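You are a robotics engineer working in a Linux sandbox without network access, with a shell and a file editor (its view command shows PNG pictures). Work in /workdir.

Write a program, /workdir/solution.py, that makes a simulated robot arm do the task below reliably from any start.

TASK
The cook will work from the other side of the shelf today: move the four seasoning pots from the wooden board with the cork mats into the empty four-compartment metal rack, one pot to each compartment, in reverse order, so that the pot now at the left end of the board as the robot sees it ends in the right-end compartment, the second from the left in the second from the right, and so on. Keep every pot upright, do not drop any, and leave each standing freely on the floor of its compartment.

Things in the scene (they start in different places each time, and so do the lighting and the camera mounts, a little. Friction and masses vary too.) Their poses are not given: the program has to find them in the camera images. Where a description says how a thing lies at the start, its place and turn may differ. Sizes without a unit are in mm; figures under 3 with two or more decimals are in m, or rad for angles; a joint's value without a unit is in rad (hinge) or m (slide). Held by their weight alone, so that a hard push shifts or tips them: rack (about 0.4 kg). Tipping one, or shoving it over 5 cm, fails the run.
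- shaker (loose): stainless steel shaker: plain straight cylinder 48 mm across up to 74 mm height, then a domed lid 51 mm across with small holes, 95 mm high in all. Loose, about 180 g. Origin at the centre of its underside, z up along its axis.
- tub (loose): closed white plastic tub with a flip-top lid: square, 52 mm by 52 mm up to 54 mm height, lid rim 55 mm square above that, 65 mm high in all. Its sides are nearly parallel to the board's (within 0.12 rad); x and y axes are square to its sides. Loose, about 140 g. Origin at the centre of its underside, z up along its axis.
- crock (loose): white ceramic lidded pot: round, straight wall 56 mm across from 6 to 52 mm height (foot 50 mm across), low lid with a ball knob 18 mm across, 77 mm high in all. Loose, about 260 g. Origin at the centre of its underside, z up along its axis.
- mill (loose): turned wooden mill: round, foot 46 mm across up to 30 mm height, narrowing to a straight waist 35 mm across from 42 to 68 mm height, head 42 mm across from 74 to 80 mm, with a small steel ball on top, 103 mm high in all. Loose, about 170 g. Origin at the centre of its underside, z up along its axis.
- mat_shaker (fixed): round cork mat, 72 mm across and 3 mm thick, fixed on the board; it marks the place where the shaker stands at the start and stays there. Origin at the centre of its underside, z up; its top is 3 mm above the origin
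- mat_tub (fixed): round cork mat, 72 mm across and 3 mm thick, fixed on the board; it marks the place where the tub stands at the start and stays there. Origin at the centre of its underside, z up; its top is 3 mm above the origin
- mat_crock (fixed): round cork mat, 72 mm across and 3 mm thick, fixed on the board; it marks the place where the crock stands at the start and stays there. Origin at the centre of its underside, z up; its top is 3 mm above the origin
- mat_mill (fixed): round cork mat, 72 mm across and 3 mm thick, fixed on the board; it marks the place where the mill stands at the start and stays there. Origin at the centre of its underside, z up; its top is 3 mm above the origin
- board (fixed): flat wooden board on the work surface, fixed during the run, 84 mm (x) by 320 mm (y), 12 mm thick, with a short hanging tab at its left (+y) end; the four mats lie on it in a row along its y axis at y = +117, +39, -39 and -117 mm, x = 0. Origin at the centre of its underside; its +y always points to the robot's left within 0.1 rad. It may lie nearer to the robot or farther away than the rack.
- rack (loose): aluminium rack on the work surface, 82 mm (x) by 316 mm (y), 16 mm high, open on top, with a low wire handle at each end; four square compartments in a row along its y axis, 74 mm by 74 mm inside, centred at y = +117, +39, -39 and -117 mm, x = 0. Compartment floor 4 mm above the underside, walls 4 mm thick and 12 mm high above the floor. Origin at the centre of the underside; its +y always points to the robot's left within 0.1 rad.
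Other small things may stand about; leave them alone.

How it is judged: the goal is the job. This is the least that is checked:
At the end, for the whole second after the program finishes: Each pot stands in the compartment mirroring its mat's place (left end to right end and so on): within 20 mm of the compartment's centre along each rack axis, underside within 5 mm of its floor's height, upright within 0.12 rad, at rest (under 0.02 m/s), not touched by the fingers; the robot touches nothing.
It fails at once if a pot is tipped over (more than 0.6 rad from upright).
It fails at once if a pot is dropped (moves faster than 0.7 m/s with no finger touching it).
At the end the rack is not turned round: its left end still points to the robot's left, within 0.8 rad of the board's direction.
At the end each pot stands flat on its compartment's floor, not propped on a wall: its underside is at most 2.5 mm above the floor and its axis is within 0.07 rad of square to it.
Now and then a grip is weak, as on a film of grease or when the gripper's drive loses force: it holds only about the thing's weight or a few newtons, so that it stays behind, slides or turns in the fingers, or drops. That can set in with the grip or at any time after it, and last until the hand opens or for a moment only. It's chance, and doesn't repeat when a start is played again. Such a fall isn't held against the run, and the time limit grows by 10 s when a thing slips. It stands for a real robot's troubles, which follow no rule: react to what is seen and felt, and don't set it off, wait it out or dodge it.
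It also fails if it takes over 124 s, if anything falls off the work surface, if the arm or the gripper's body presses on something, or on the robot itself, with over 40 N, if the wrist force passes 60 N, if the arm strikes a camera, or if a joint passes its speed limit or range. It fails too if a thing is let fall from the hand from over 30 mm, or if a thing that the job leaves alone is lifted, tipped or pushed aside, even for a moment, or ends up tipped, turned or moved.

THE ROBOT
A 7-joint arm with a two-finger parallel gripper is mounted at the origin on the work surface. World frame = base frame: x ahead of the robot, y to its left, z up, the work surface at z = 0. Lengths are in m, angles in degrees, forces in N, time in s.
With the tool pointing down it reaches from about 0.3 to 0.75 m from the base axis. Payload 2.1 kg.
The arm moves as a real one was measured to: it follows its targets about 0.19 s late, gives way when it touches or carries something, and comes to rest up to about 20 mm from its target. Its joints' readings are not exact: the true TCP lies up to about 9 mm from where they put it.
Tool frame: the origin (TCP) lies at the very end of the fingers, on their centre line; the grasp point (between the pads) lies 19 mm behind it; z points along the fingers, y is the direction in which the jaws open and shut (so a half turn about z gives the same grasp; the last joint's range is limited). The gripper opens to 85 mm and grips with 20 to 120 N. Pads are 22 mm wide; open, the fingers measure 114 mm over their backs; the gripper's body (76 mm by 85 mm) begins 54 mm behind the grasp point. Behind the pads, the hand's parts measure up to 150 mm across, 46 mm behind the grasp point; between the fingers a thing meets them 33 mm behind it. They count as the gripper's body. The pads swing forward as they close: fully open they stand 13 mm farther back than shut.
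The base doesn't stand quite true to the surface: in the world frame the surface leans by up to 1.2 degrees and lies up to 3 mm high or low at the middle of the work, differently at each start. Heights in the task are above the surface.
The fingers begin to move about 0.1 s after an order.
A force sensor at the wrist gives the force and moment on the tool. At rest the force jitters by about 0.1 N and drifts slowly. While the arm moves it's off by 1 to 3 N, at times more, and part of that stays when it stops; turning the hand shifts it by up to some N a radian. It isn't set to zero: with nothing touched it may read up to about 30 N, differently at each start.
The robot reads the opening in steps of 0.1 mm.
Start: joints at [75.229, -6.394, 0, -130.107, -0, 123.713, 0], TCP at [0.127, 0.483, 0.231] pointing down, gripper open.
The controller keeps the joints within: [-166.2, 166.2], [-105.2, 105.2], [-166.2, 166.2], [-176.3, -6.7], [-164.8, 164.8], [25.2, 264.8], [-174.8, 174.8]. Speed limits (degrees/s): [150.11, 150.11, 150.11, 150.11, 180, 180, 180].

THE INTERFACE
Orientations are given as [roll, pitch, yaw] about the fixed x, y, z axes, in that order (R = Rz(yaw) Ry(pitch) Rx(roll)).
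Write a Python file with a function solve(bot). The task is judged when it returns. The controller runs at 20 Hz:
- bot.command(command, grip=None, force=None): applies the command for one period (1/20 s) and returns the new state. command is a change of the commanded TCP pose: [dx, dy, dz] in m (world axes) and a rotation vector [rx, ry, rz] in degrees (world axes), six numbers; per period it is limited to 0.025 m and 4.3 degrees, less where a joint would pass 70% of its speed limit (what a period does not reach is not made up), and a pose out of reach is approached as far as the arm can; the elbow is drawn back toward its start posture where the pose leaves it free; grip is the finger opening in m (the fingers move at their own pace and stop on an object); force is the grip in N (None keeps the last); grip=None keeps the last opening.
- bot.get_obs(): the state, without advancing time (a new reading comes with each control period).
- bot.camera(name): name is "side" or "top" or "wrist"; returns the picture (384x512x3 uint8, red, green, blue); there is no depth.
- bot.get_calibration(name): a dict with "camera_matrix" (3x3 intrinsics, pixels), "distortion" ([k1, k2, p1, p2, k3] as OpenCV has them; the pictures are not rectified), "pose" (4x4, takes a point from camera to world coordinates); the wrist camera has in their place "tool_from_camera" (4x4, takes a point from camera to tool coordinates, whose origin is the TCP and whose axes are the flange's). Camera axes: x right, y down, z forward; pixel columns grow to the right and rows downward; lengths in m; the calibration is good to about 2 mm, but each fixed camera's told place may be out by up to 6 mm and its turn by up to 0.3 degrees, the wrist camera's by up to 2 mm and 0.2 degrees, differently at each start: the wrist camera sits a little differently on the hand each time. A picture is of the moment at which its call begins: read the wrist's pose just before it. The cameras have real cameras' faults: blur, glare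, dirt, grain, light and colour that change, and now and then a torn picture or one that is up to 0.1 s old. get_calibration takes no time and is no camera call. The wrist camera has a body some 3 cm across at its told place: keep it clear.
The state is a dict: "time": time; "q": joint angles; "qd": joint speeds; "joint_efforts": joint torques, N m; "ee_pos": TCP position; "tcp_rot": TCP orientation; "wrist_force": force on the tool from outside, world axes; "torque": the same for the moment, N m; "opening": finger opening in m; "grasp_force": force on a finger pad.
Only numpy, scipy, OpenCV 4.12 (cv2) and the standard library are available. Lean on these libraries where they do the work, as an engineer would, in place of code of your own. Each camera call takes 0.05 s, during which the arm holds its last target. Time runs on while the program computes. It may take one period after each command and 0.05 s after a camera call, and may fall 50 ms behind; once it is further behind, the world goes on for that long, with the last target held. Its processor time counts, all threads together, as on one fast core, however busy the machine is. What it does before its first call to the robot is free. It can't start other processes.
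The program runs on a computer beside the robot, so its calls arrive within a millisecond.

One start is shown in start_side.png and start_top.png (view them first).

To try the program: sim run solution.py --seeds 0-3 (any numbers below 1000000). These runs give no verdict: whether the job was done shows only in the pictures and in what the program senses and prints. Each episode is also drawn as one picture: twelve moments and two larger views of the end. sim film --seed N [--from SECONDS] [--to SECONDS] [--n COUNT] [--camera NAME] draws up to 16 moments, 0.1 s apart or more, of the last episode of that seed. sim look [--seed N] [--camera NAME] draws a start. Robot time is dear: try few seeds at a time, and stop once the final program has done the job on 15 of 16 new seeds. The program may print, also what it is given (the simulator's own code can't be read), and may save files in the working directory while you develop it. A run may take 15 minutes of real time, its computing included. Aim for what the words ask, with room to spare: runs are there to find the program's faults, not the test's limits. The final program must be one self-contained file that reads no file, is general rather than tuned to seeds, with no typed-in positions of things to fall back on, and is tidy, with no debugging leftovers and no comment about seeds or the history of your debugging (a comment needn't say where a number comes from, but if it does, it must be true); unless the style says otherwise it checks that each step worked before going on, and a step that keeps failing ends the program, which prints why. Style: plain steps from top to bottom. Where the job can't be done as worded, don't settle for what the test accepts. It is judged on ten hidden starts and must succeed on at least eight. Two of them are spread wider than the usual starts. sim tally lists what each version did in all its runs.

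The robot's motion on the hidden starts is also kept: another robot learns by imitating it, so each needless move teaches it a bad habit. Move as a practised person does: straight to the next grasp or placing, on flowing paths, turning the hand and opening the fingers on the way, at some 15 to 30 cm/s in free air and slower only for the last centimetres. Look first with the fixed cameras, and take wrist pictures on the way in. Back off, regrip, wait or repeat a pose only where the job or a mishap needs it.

View /workdir/start_side.png

View /workdir/start_top.png

```bash
cd /workdir; ls -la; sim --help; sim run --help; sim look --help; nproc; python3 -V
```

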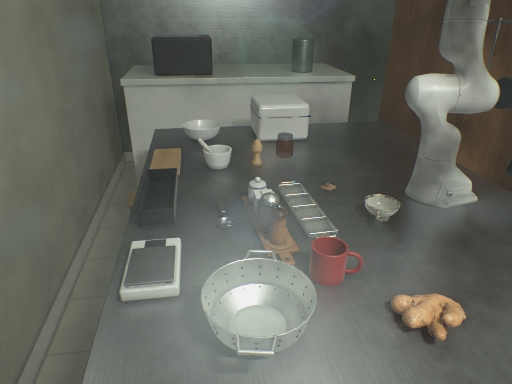

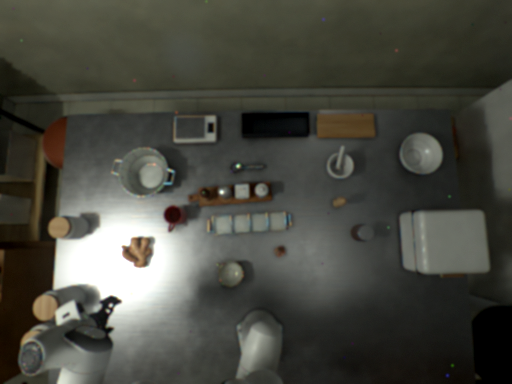

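```text
total 452
drwxr-xr-x  3 agent agent   4096 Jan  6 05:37 .
drwxr-xr-x 23 root  root    4096 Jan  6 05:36 ..
drwxr-xr-x  2 agent agent   4096 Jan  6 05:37 pics
-rw-r--r--  1 agent agent 230200 Jan  1  1970 start_side.png
-rw-r--r--  1 agent agent 216816 Jan  1  1970 start_top.png
usage: sim [-h] {run,look,film,tally} ...

positional arguments:
  {run,look,film,tally}

options:
  -h, --help            show this help message and exit
usage: sim run [-h] [--seeds SEEDS] [--film] program

positional arguments:
  program

options:
  -h, --help     show this help message and exit
  --seeds SEEDS
  --film
usage: sim look [-h] [--seed SEED] [--camera CAMERA]

options:
  -h, --help       show this help message and exit
  --seed SEED
  --camera CAMERA
4
Python 3.13.15
```

```bash
cd /workdir; sim film --help; for s in 0 1 2 3; do sim look --seed $s; done; sim look --seed 0 --camera wrist; ls -la pics; sim tally
```

```text
usage: sim film [-h] [--seed SEED] [--from START] [--to STOP] [--n N]
                [--camera CAMERA]

options:
  -h, --help       show this help message and exit
  --seed SEED
  --from START
  --to STOP
  --n N
  --camera CAMERA
picture: /workdir/pics/look_1.png
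picture: /workdir/pics/look_2.png
picture: /workdir/pics/look_3.png
picture: /workdir/pics/look_4.png
picture: /workdir/pics/look_5.png
total 1176
drwxr-xr-x 2 agent agent   4096 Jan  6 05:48 .
drwxr-xr-x 3 agent agent   4096 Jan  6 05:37 ..
-rw-r--r-- 1 agent agent 243509 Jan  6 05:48 look_1.png
-rw-r--r-- 1 agent agent 247072 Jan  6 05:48 look_2.png
-rw-r--r-- 1 agent agent 235970 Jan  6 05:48 look_3.png
-rw-r--r-- 1 agent agent 256086 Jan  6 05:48 look_4.png
-rw-r--r-- 1 agent agent 201731 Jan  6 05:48 look_5.png
no runs yet
```

View /workdir/pics/look_1.png

View /workdir/pics/look_2.png

View /workdir/pics/look_3.png

View /workdir/pics/look_5.png

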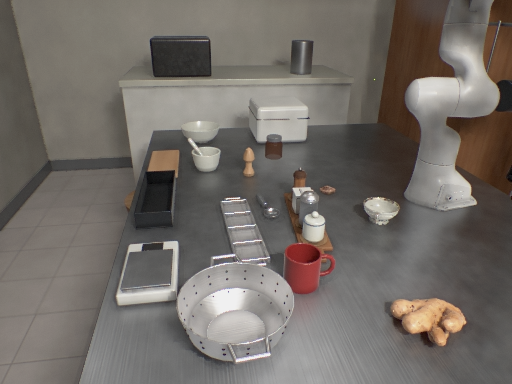

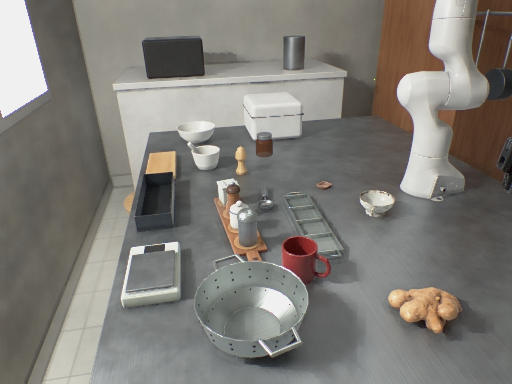

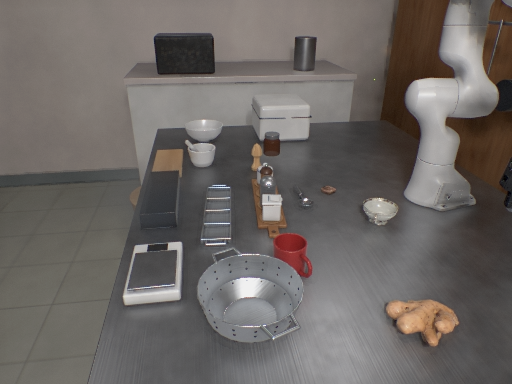

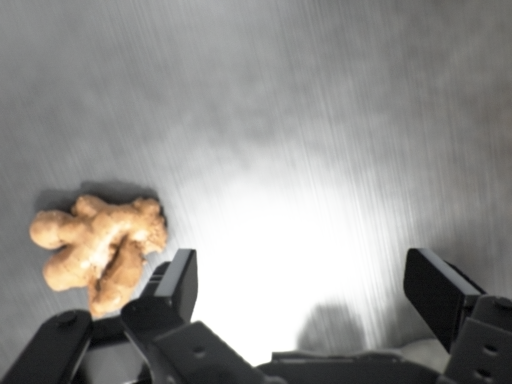

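```bash
cd /workdir; mkdir -p dev data; cat > dev/probe0.py <<'E'
import numpy as np, cv2, pickle, time
def solve(bot):
    np.set_printoptions(precision=4,suppress=True)
    print(bot.get_obs())
    for n in ('side','top','wrist'):
        print(n,bot.get_calibration(n))
E
sim run dev/probe0.py --seeds 0; for s in 0 1 2 3 4 5 6 7 8 9 10 11; do sim look --seed $s --camera top; done; sim tally
```

```text
seed 0: ran (1.3 s)
  peaks (forces smoothed over 0.04 s; joint_speed as a share of its limit): {'wrist_N': 0.04, 'joint_speed': 0.0}
  printed:
    {'time': 0.0, 'q': array([  75.2284,   -6.061 ,    0.0019, -130.0749,   -0.0005,  123.7152,
              0.0019]), 'qd': array([-0.1231, -0.0298, -0.0752, -0.0153,  0.0669,  0.166 ,  0.0164]), 'joint_efforts': array([ -0.0916, -27.9702,  -0.2083,  23.2287,   0.6586,   2.5109,
            -0.0593]), 'ee_pos': array([0.1274, 0.4831, 0.2287]), 'tcp_rot': array([179.9994,   0.2986,  75.2287]), 'wrist_force': array([  3.3715,   6.4188, -10.7476]), 'torque': array([ 0.1634, -0.2123, -0.0787]), 'grasp_force': 0.0, 'opening': 0.08537600000000001}
    side {'camera_matrix': array([[370.9653,   0.    , 257.036 ],
           [  0.    , 371.0987, 191.5747],
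           [  0.    ,   0.    ,   1.    ]]), 'distortion': array([ 0.0087, -0.0566, -0.0003,  0.0001,  0.0376]), 'pose': array([[-0.9863,  0.0542, -0.1555,  0.7418],
           [ 0.1633,  0.4432, -0.8814,  0.9821],
           [ 0.0211, -0.8948, -0.446 ,  0.5544],
           [ 0.    ,  0.    ,  0.    ,  1.    ]])}
    top {'camera_matrix': array([[266.7429,   0.    , 257.7857],
           [  0.    , 266.7429, 198.3571],
           [  0.    ,   0.    ,   1.    ]]), 'distortion': array([-0.0317,  0.    ,  0.    ,  0.    ,  0.    ]), 'pose': array([[-0.0073, -0.9865,  0.1636,  0.3744],
           [-0.9999,  0.0087,  0.008 , -0.0379],
           [-0.0093, -0.1635, -0.9865,  1.172 ],
           [ 0.    ,  0.    ,  0.    ,  1.    ]])}
    wrist {'camera_matrix': array([[345.92,   0.  , 256.3 ],
           [  0.  , 345.76, 191.82],
           [  0.  ,   0.  ,   1.  ]]), 'distortion': array([-0.028 ,  0.0185,  0.    ,  0.    ,  0.    ]), 'tool_from_camera': array([[ 0.0003,  0.9639,  0.2663, -0.0676],
           [-1.    ,  0.0005, -0.0008,  0.0183],
           [-0.0009, -0.2663,  0.9639, -0.1424],
           [ 0.    ,  0.    ,  0.    ,  1.    ]])}
1 run
picture: /workdir/pics/look_6.png
picture: /workdir/pics/look_7.png
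picture: /workdir/pics/look_8.png
picture: /workdir/pics/look_9.png
picture: /workdir/pics/look_10.png
picture: /workdir/pics/look_11.png
picture: /workdir/pics/look_12.png
picture: /workdir/pics/look_13.png
picture: /workdir/pics/look_14.png
picture: /workdir/pics/look_15.png
picture: /workdir/pics/look_16.png
picture: /workdir/pics/look_17.png
version 1, dev/probe0.py: 1 runs, on seeds 0; peak wrist force 0 N, highest fall 0 mm, largest shift of a thing to be left alone 0 mm
The program as it stands hasn't run.
```

```bash
cd /workdir; python3 -c "
import cv2,numpy as np
ims=[cv2.resize(cv2.imread(f'pics/look_{i}.png')[130:300,140:360],None,fx=2.4,fy=2.4,interpolation=cv2.INTER_CUBIC) for i in range(6,18)]
cv2.imwrite('pics/m.png',np.vstack([np.hstack(ims[i:i+3]) for i in range(0,12,3)]))"
```

View /workdir/pics/m.png

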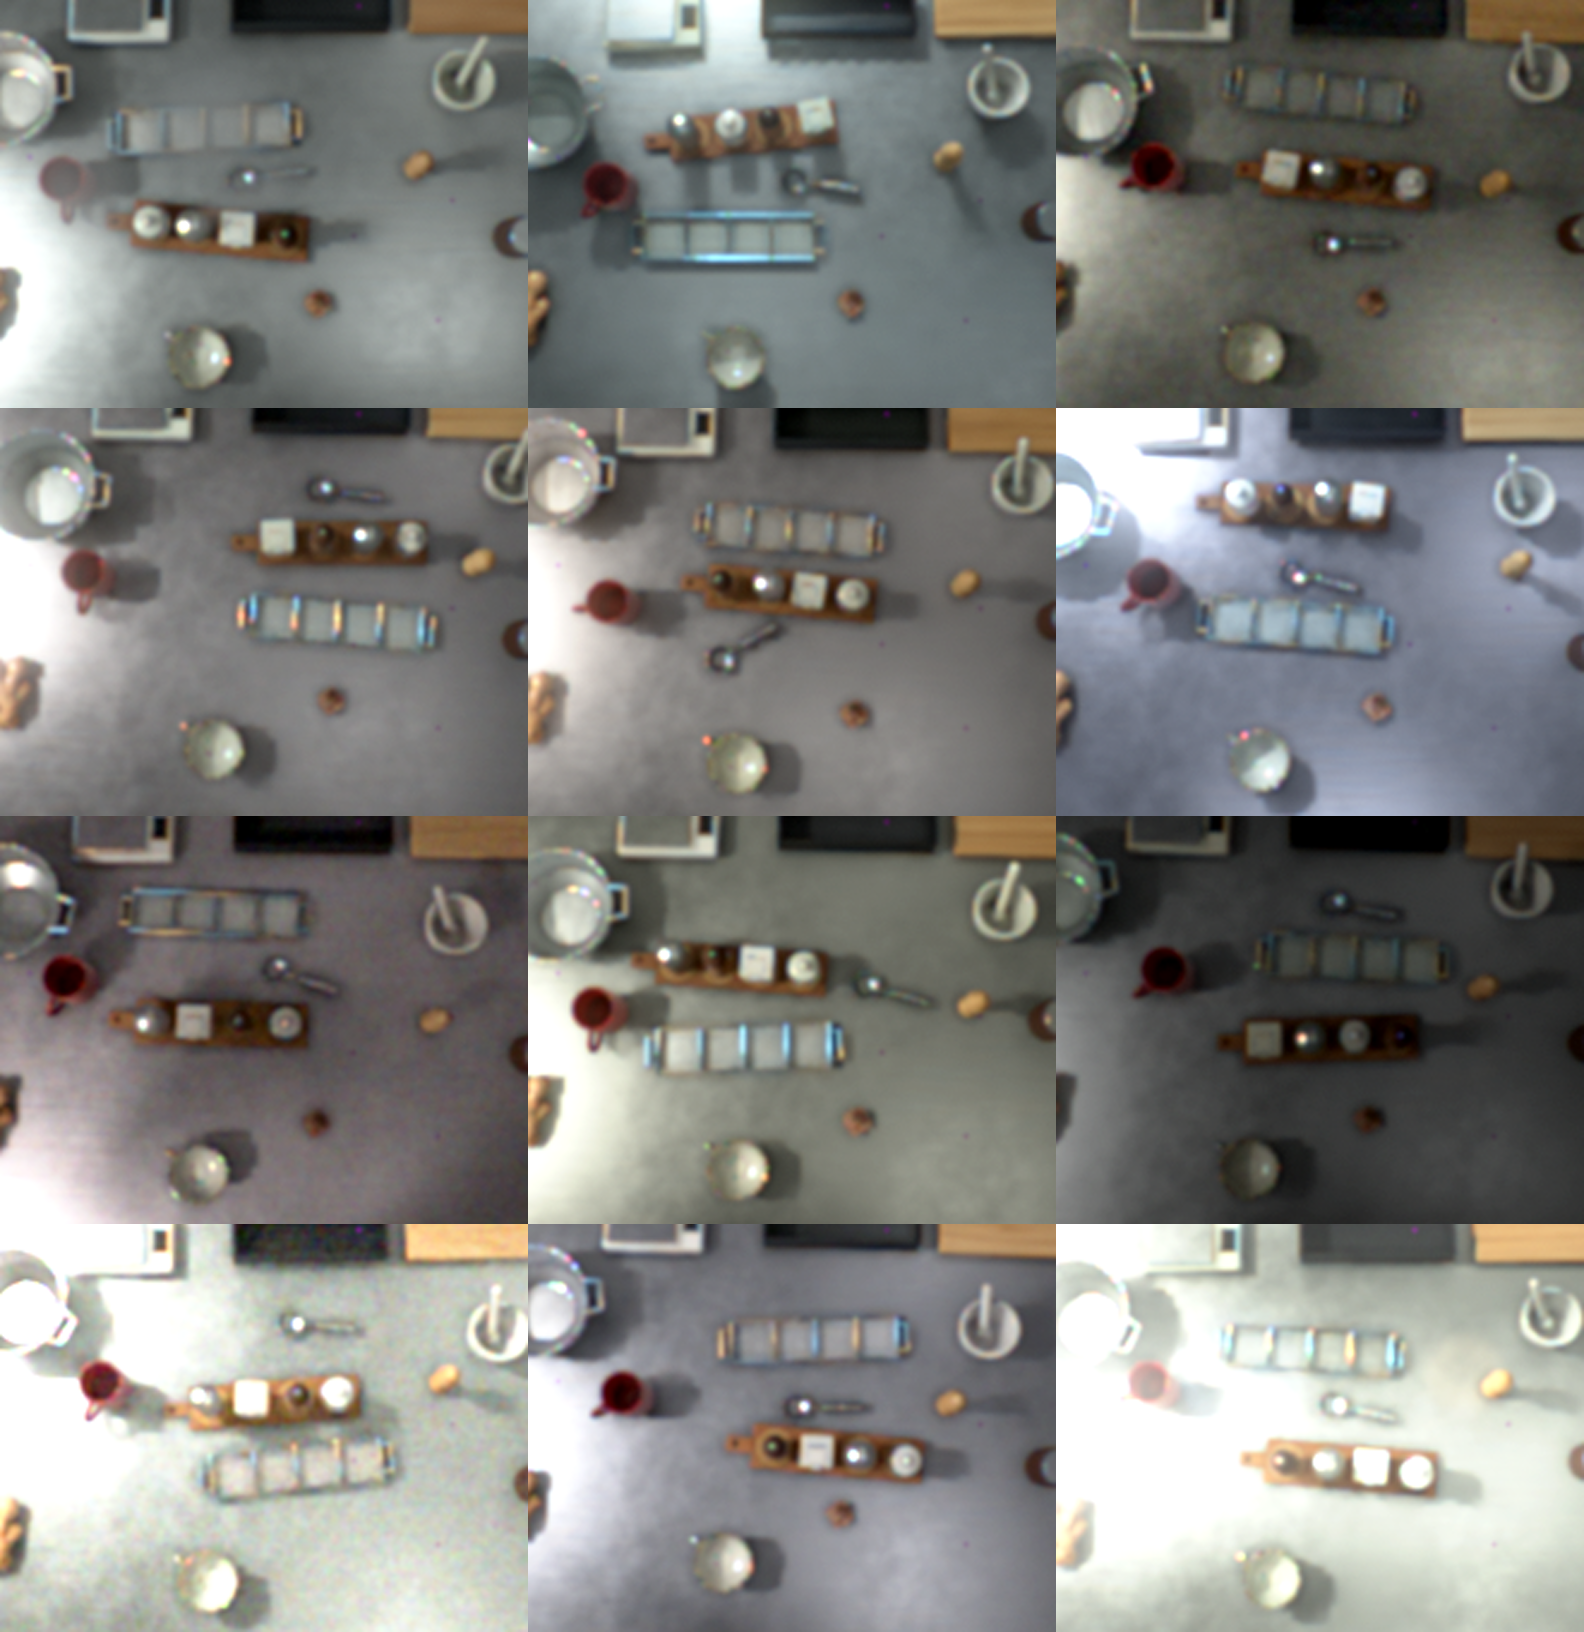

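```bash
cd /workdir; for i in $(seq 0 11); do cp pics/look_$((i+6)).png data/top_$i.png; done
time (for s in $(seq 12 41); do f=$(sim look --seed $s --camera top | awk '{print $2}'); mv $f data/top_$s.png; done)
cat > dev/top.py <<'E'
import numpy as np, cv2
from scipy.spatial.transform import Rotation as Rot
SLOTS=np.array([0.117,0.039,-0.039,-0.117])
class View:
    def __init__(s,image,cal,pose):
        s.image,s.K,s.dist,s.pose=image,np.array(cal['camera_matrix']),np.array(cal['distortion']),np.array(pose)
    def project(s,P):
        c=(P-s.pose[:3,3])@s.pose[:3,:3]
        z=np.maximum(c[...,2],1e-3)
        x,y=np.clip(c[...,0]/z,-1.5,1.5),np.clip(c[...,1]/z,-1.5,1.5)
        k1,k2,p1,p2,k3=s.dist; r=x*x+y*y; g=1+r*(k1+r*(k2+r*k3))
        return np.stack([s.K[0,0]*(x*g+2*p1*x*y+p2*(r+2*x*x))+s.K[0,2], s.K[1,1]*(y*g+p1*(r+2*y*y)+2*p2*x*y)+s.K[1,2]],-1)
    def sample(s,P,img):
        uv=s.project(P).astype(np.float32)
        return cv2.remap(img,uv,None,cv2.INTER_LINEAR,borderMode=cv2.BORDER_REPLICATE)

CELL=0.003
def box(a,x,y,sx,sy):
    k=(2*int(sy/CELL/2)+1,2*int(sx/CELL/2)+1)
    return np.roll(cv2.blur(a,k),(-round(x/CELL),-round(y/CELL)),(0,1))
def board_score(plan):
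    r,g,b=cv2.split(plan)
    warm=r-b; warm=warm-np.median(warm[::4,::4])
    wood=np.clip(warm/0.35,0,1)
    rim=np.minimum(box(wood,0.034,0,0.012,0.31),box(wood,-0.034,0,0.012,0.31))
    inside=box(wood,0,0,0.084,0.32)
    tab=box(wood,0,0.18,0.02,0.03)
    sides=box(wood,0.054,0,0.018,0.32)+box(wood,-0.054,0,0.018,0.32)
    ends=box(wood,0,-0.175,0.084,0.024)+0.5*(box(wood,0.034,0.175,0.018,0.024)+box(wood,-0.034,0.175,0.018,0.024))
    return rim+0.3*inside+0.2*tab-0.6*sides-0.25*ends
def rack_score(plan):
    def ridge(dx,dy):
        d=np.abs(cv2.Sobel(plan,cv2.CV_32F,dx,dy,ksize=5)).sum(2)
        return d/(d+4*np.median(d[::4,::4])+1e-6)
    across,along=ridge(2,0),ridge(0,2)
    bars=[box(across,0,y,0.066,0.009) for y in (-0.156,-0.078,0,0.078,0.156)]
    rails=[box(along,x,0,0.009,0.31) for x in (-0.039,0.039)]
    floors=[box(across,0,y,0.04,0.03)+box(along,0,y,0.03,0.04) for y in SLOTS]
    return np.mean(bars,0)+np.min(bars,0)+np.mean(rails,0)-np.mean(floors,0)
def survey(view):
    img=np.log(view.image.astype(np.float32)+8)
    gx,gy=np.meshgrid(np.arange(-0.36,0.36,CELL),np.arange(-0.48,0.48,CELL),indexing='ij')
    B=[];R=[];G=[]
    yaws=np.arange(-0.15,0.151,0.025)
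    for a in yaws:
        P=np.stack([0.53+gx*np.cos(a)-gy*np.sin(a),gx*np.sin(a)+gy*np.cos(a),np.full_like(gx,0.013)],-1).astype(np.float32)
        plan=view.sample(P,img)
        ok=(np.abs(gx)<0.25)&(np.abs(gy)<0.25)
        B.append(np.where(ok,board_score(plan),-9));R.append(np.where(ok,rack_score(plan),-9));G.append(P)
    B,R,G=map(np.array,(B,R,G))
    i=np.unravel_index(B.argmax(),B.shape); board=(*G[i][:2],yaws[i[0]],B[i])
    B[np.linalg.norm(G-G[i],axis=-1)<0.04]=-9; board+=(B.max(),)
    R[np.abs(G[...,0]-board[0])<0.075]=-9
    i=np.unravel_index(R.argmax(),R.shape); rack=(*G[i][:2],yaws[i[0]],R[i])
    R[np.linalg.norm(G-G[i],axis=-1)<0.04]=-9; rack+=(R.max(),)
    return np.array(board),np.array(rack)
E
cat > dev/t_top.py <<'E'
import sys,time; sys.path.insert(0,'dev')
from top import *
np.set_printoptions(precision=3,suppress=True)
cal=dict(camera_matrix=[[266.74,0,257.79],[0,266.74,198.36],[0,0,1]],distortion=[-0.0317,0,0,0,0])
pose=[[-0.0073,-0.9865,0.1636,0.3744],[-0.9999,0.0087,0.008,-0.0379],[-0.0093,-0.1635,-0.9865,1.172],[0,0,0,1]]
ims=[]
for s in range(42):
    im=cv2.imread(f'data/top_{s}.png'); v=View(im[...,::-1],cal,pose)
    t=time.process_time(); b,r=survey(v); print(s,b,r,round(time.process_time()-t,2), (r-b)[:2])
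    o=cv2.resize(im,None,fx=1.5,fy=1.5)
    for p,c in((b,(0,255,0)),(r,(0,0,255))):
        q=np.array([[.042,.16,0],[-.042,.16,0],[-.042,-.16,0],[.042,-.16,0]])@Rot.from_euler('z',p[2]).as_matrix().T+[p[0],p[1],.013]
        for u in (v.project(q)+.5)*1.5-.5: cv2.circle(o,tuple(np.round(u).astype(int)),1,c,-1)
    ims.append(o[195:400,240:500])
cv2.imwrite('pics/m.png',np.vstack([np.hstack(ims[i:i+6]) for i in range(0,42,6)]))
E
python3 dev/t_top.py
```

View /workdir/pics/m.png

```text
0 [ 0.444  0.086 -0.125  0.949  0.618] [0.635 0.111 0.025 1.469 0.832] 0.34 [0.191 0.024]
1 [0.631 0.076 0.1   0.942 0.78 ] [ 0.428  0.123 -0.     1.576  1.314] 0.28 [-0.203  0.047]
2 [ 0.541 -0.04  -0.1    0.952  0.662] [ 0.699 -0.002 -0.1    1.245  0.704] 0.28 [0.158 0.038]
3 [ 0.623 -0.138 -0.     0.976  0.702] [ 0.478 -0.124 -0.1    1.686  0.888] 0.25 [-0.145  0.014]
4 [ 0.531  0.009 -0.1    1.062  0.666] [ 0.652  0.006 -0.125  1.611  0.827] 0.26 [ 0.121 -0.003]
5 [ 0.694  0.034 -0.05   0.798  0.656] [ 0.468  0.05  -0.075  1.64   1.352] 0.24 [-0.226  0.016]
6 [ 0.489  0.086 -0.05   1.064  0.686] [ 0.7    0.094 -0.05   1.31   0.873] 0.25 [0.211 0.007]
7 [ 0.591  0.096 -0.1    0.813  0.676] [ 0.445  0.086 -0.025  1.879  1.241] 0.24 [-0.146 -0.01 ]
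8 [ 0.461 -0.011  0.025  1.304  0.939] [ 0.608 -0.065 -0.1    1.539  0.946] 0.26 [ 0.147 -0.054]
9 [ 0.543 -0.011  0.075  0.903  0.742] [ 0.421 -0.059  0.1    1.282  0.75 ] 0.25 [-0.122 -0.048]
10 [ 0.447 -0.073 -0.1    1.32   0.927] [ 0.663 -0.045  0.025  1.65   0.982] 0.25 [0.216 0.028]
11 [ 0.424 -0.049 -0.075  1.044  0.707] [ 0.64   0.019 -0.075  1.761  1.146] 0.3 [0.216 0.068]
12 [ 0.569 -0.126 -0.075  0.92   0.628] [ 0.442  0.087 -0.1    1.713  1.143] 0.26 [-0.126  0.213]
13 [ 0.684  0.01  -0.05   0.77   0.681] [ 0.483 -0.019 -0.1    1.328  0.736] 0.22 [-0.201 -0.03 ]
14 [0.646 0.093 0.05  0.83  0.702] [ 0.446  0.081 -0.     1.649  1.089] 0.26 [-0.2   -0.012]
15 [ 0.464 -0.043 -0.125  1.215  0.879] [ 0.598 -0.142 -0.05   1.603  1.268] 0.28 [ 0.134 -0.098]
16 [ 0.647 -0.039 -0.     0.863  0.706] [ 0.416 -0.042  0.075  1.249  0.876] 0.26 [-0.231 -0.003]
17 [ 0.451 -0.083 -0.05   1.222  0.731] [ 0.593 -0.09  -0.     1.613  0.933] 0.25 [ 0.142 -0.007]
18 [ 0.596 -0.075 -0.125  0.941  0.676] [ 0.46  -0.046 -0.025  2.016  1.074] 0.25 [-0.136  0.029]
19 [ 0.569  0.    -0.075  0.93   0.717] [ 0.429  0.036 -0.025  1.696  0.962] 0.24 [-0.14   0.035]
20 [ 0.668  0.012 -0.     0.891  0.732] [0.463 0.038 0.1   1.834 0.877] 0.25 [-0.205  0.026]
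21 [ 0.514  0.112 -0.075  1.035  0.769] [ 0.662  0.153 -0.075  1.672  0.971] 0.25 [0.147 0.04 ]
22 [ 0.603 -0.02   0.05   0.787  0.567] [ 0.428 -0.125  0.075  0.75   0.617] 0.25 [-0.175 -0.105]
23 [ 0.537  0.011 -0.1    1.098  0.753] [ 0.711  0.01  -0.075  1.56   1.069] 0.26 [ 0.174 -0.001]
24 [ 0.697 -0.014 -0.05   0.785  0.654] [ 0.544 -0.013 -0.1    1.562  1.108] 0.26 [-0.154  0.001]
25 [ 0.511 -0.021 -0.025  1.152  0.716] [0.724 0.018 0.075 1.518 0.987] 0.26 [0.213 0.038]
26 [0.538 0.057 0.025 1.127 0.842] [ 0.689  0.089 -0.125  1.589  1.438] 0.23 [0.152 0.032]
27 [ 0.711 -0.074 -0.075  0.793  0.618] [ 0.569 -0.088 -0.1    1.663  1.07 ] 0.25 [-0.142 -0.015]
28 [ 0.489 -0.074 -0.1    1.176  0.835] [ 0.681 -0.137  0.05   1.53   1.389] 0.23 [ 0.192 -0.062]
29 [ 0.441 -0.097 -0.025  1.23   0.849] [ 0.569 -0.133 -0.025  1.797  1.236] 0.22 [ 0.128 -0.036]
30 [0.471 0.099 0.05  1.069 0.764] [ 0.638  0.124 -0.05   1.908  1.317] 0.21 [0.167 0.025]
31 [ 0.572 -0.053 -0.05   0.799  0.58 ] [ 0.448 -0.093 -0.075  1.45   0.808] 0.22 [-0.125 -0.04 ]
32 [ 0.551  0.111 -0.025  0.971  0.682] [ 0.425  0.111 -0.     1.553  0.969] 0.23 [-0.126  0.   ]
33 [ 0.607  0.021 -0.075  0.834  0.68 ] [ 0.448  0.069 -0.075  1.811  1.133] 0.25 [-0.159  0.048]
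34 [ 0.524 -0.033 -0.     1.022  0.667] [ 0.688 -0.063  0.075  1.599  1.431] 0.24 [ 0.164 -0.03 ]
35 [ 0.647 -0.055  0.1    0.903  0.7  ] [0.439 0.014 0.075 1.864 0.957] 0.22 [-0.208  0.069]
36 [ 0.544  0.104 -0.05   1.079  0.816] [ 0.677  0.099 -0.     1.762  1.448] 0.28 [ 0.133 -0.005]
37 [ 0.57  -0.09   0.075  0.891  0.683] [ 0.441 -0.045 -0.1    1.233  0.763] 0.24 [-0.129  0.045]
38 [ 0.449 -0.087 -0.     1.232  0.836] [ 0.716 -0.134 -0.025  1.736  1.086] 0.22 [ 0.267 -0.047]
39 [ 0.663 -0.052 -0.05   0.605  0.486] [ 0.425 -0.073 -0.075  1.614  0.872] 0.22 [-0.237 -0.022]
40 [ 0.615 -0.073 -0.075  0.897  0.568] [ 0.49  -0.13  -0.05   1.537  0.901] 0.23 [-0.124 -0.058]
41 [0.579 0.07  0.075 0.863 0.749] [ 0.71   0.01  -0.025  1.607  0.892] 0.22 [ 0.131 -0.059]

real	2m1.851s
user	0m1.083s
sys	0m0.275s
```

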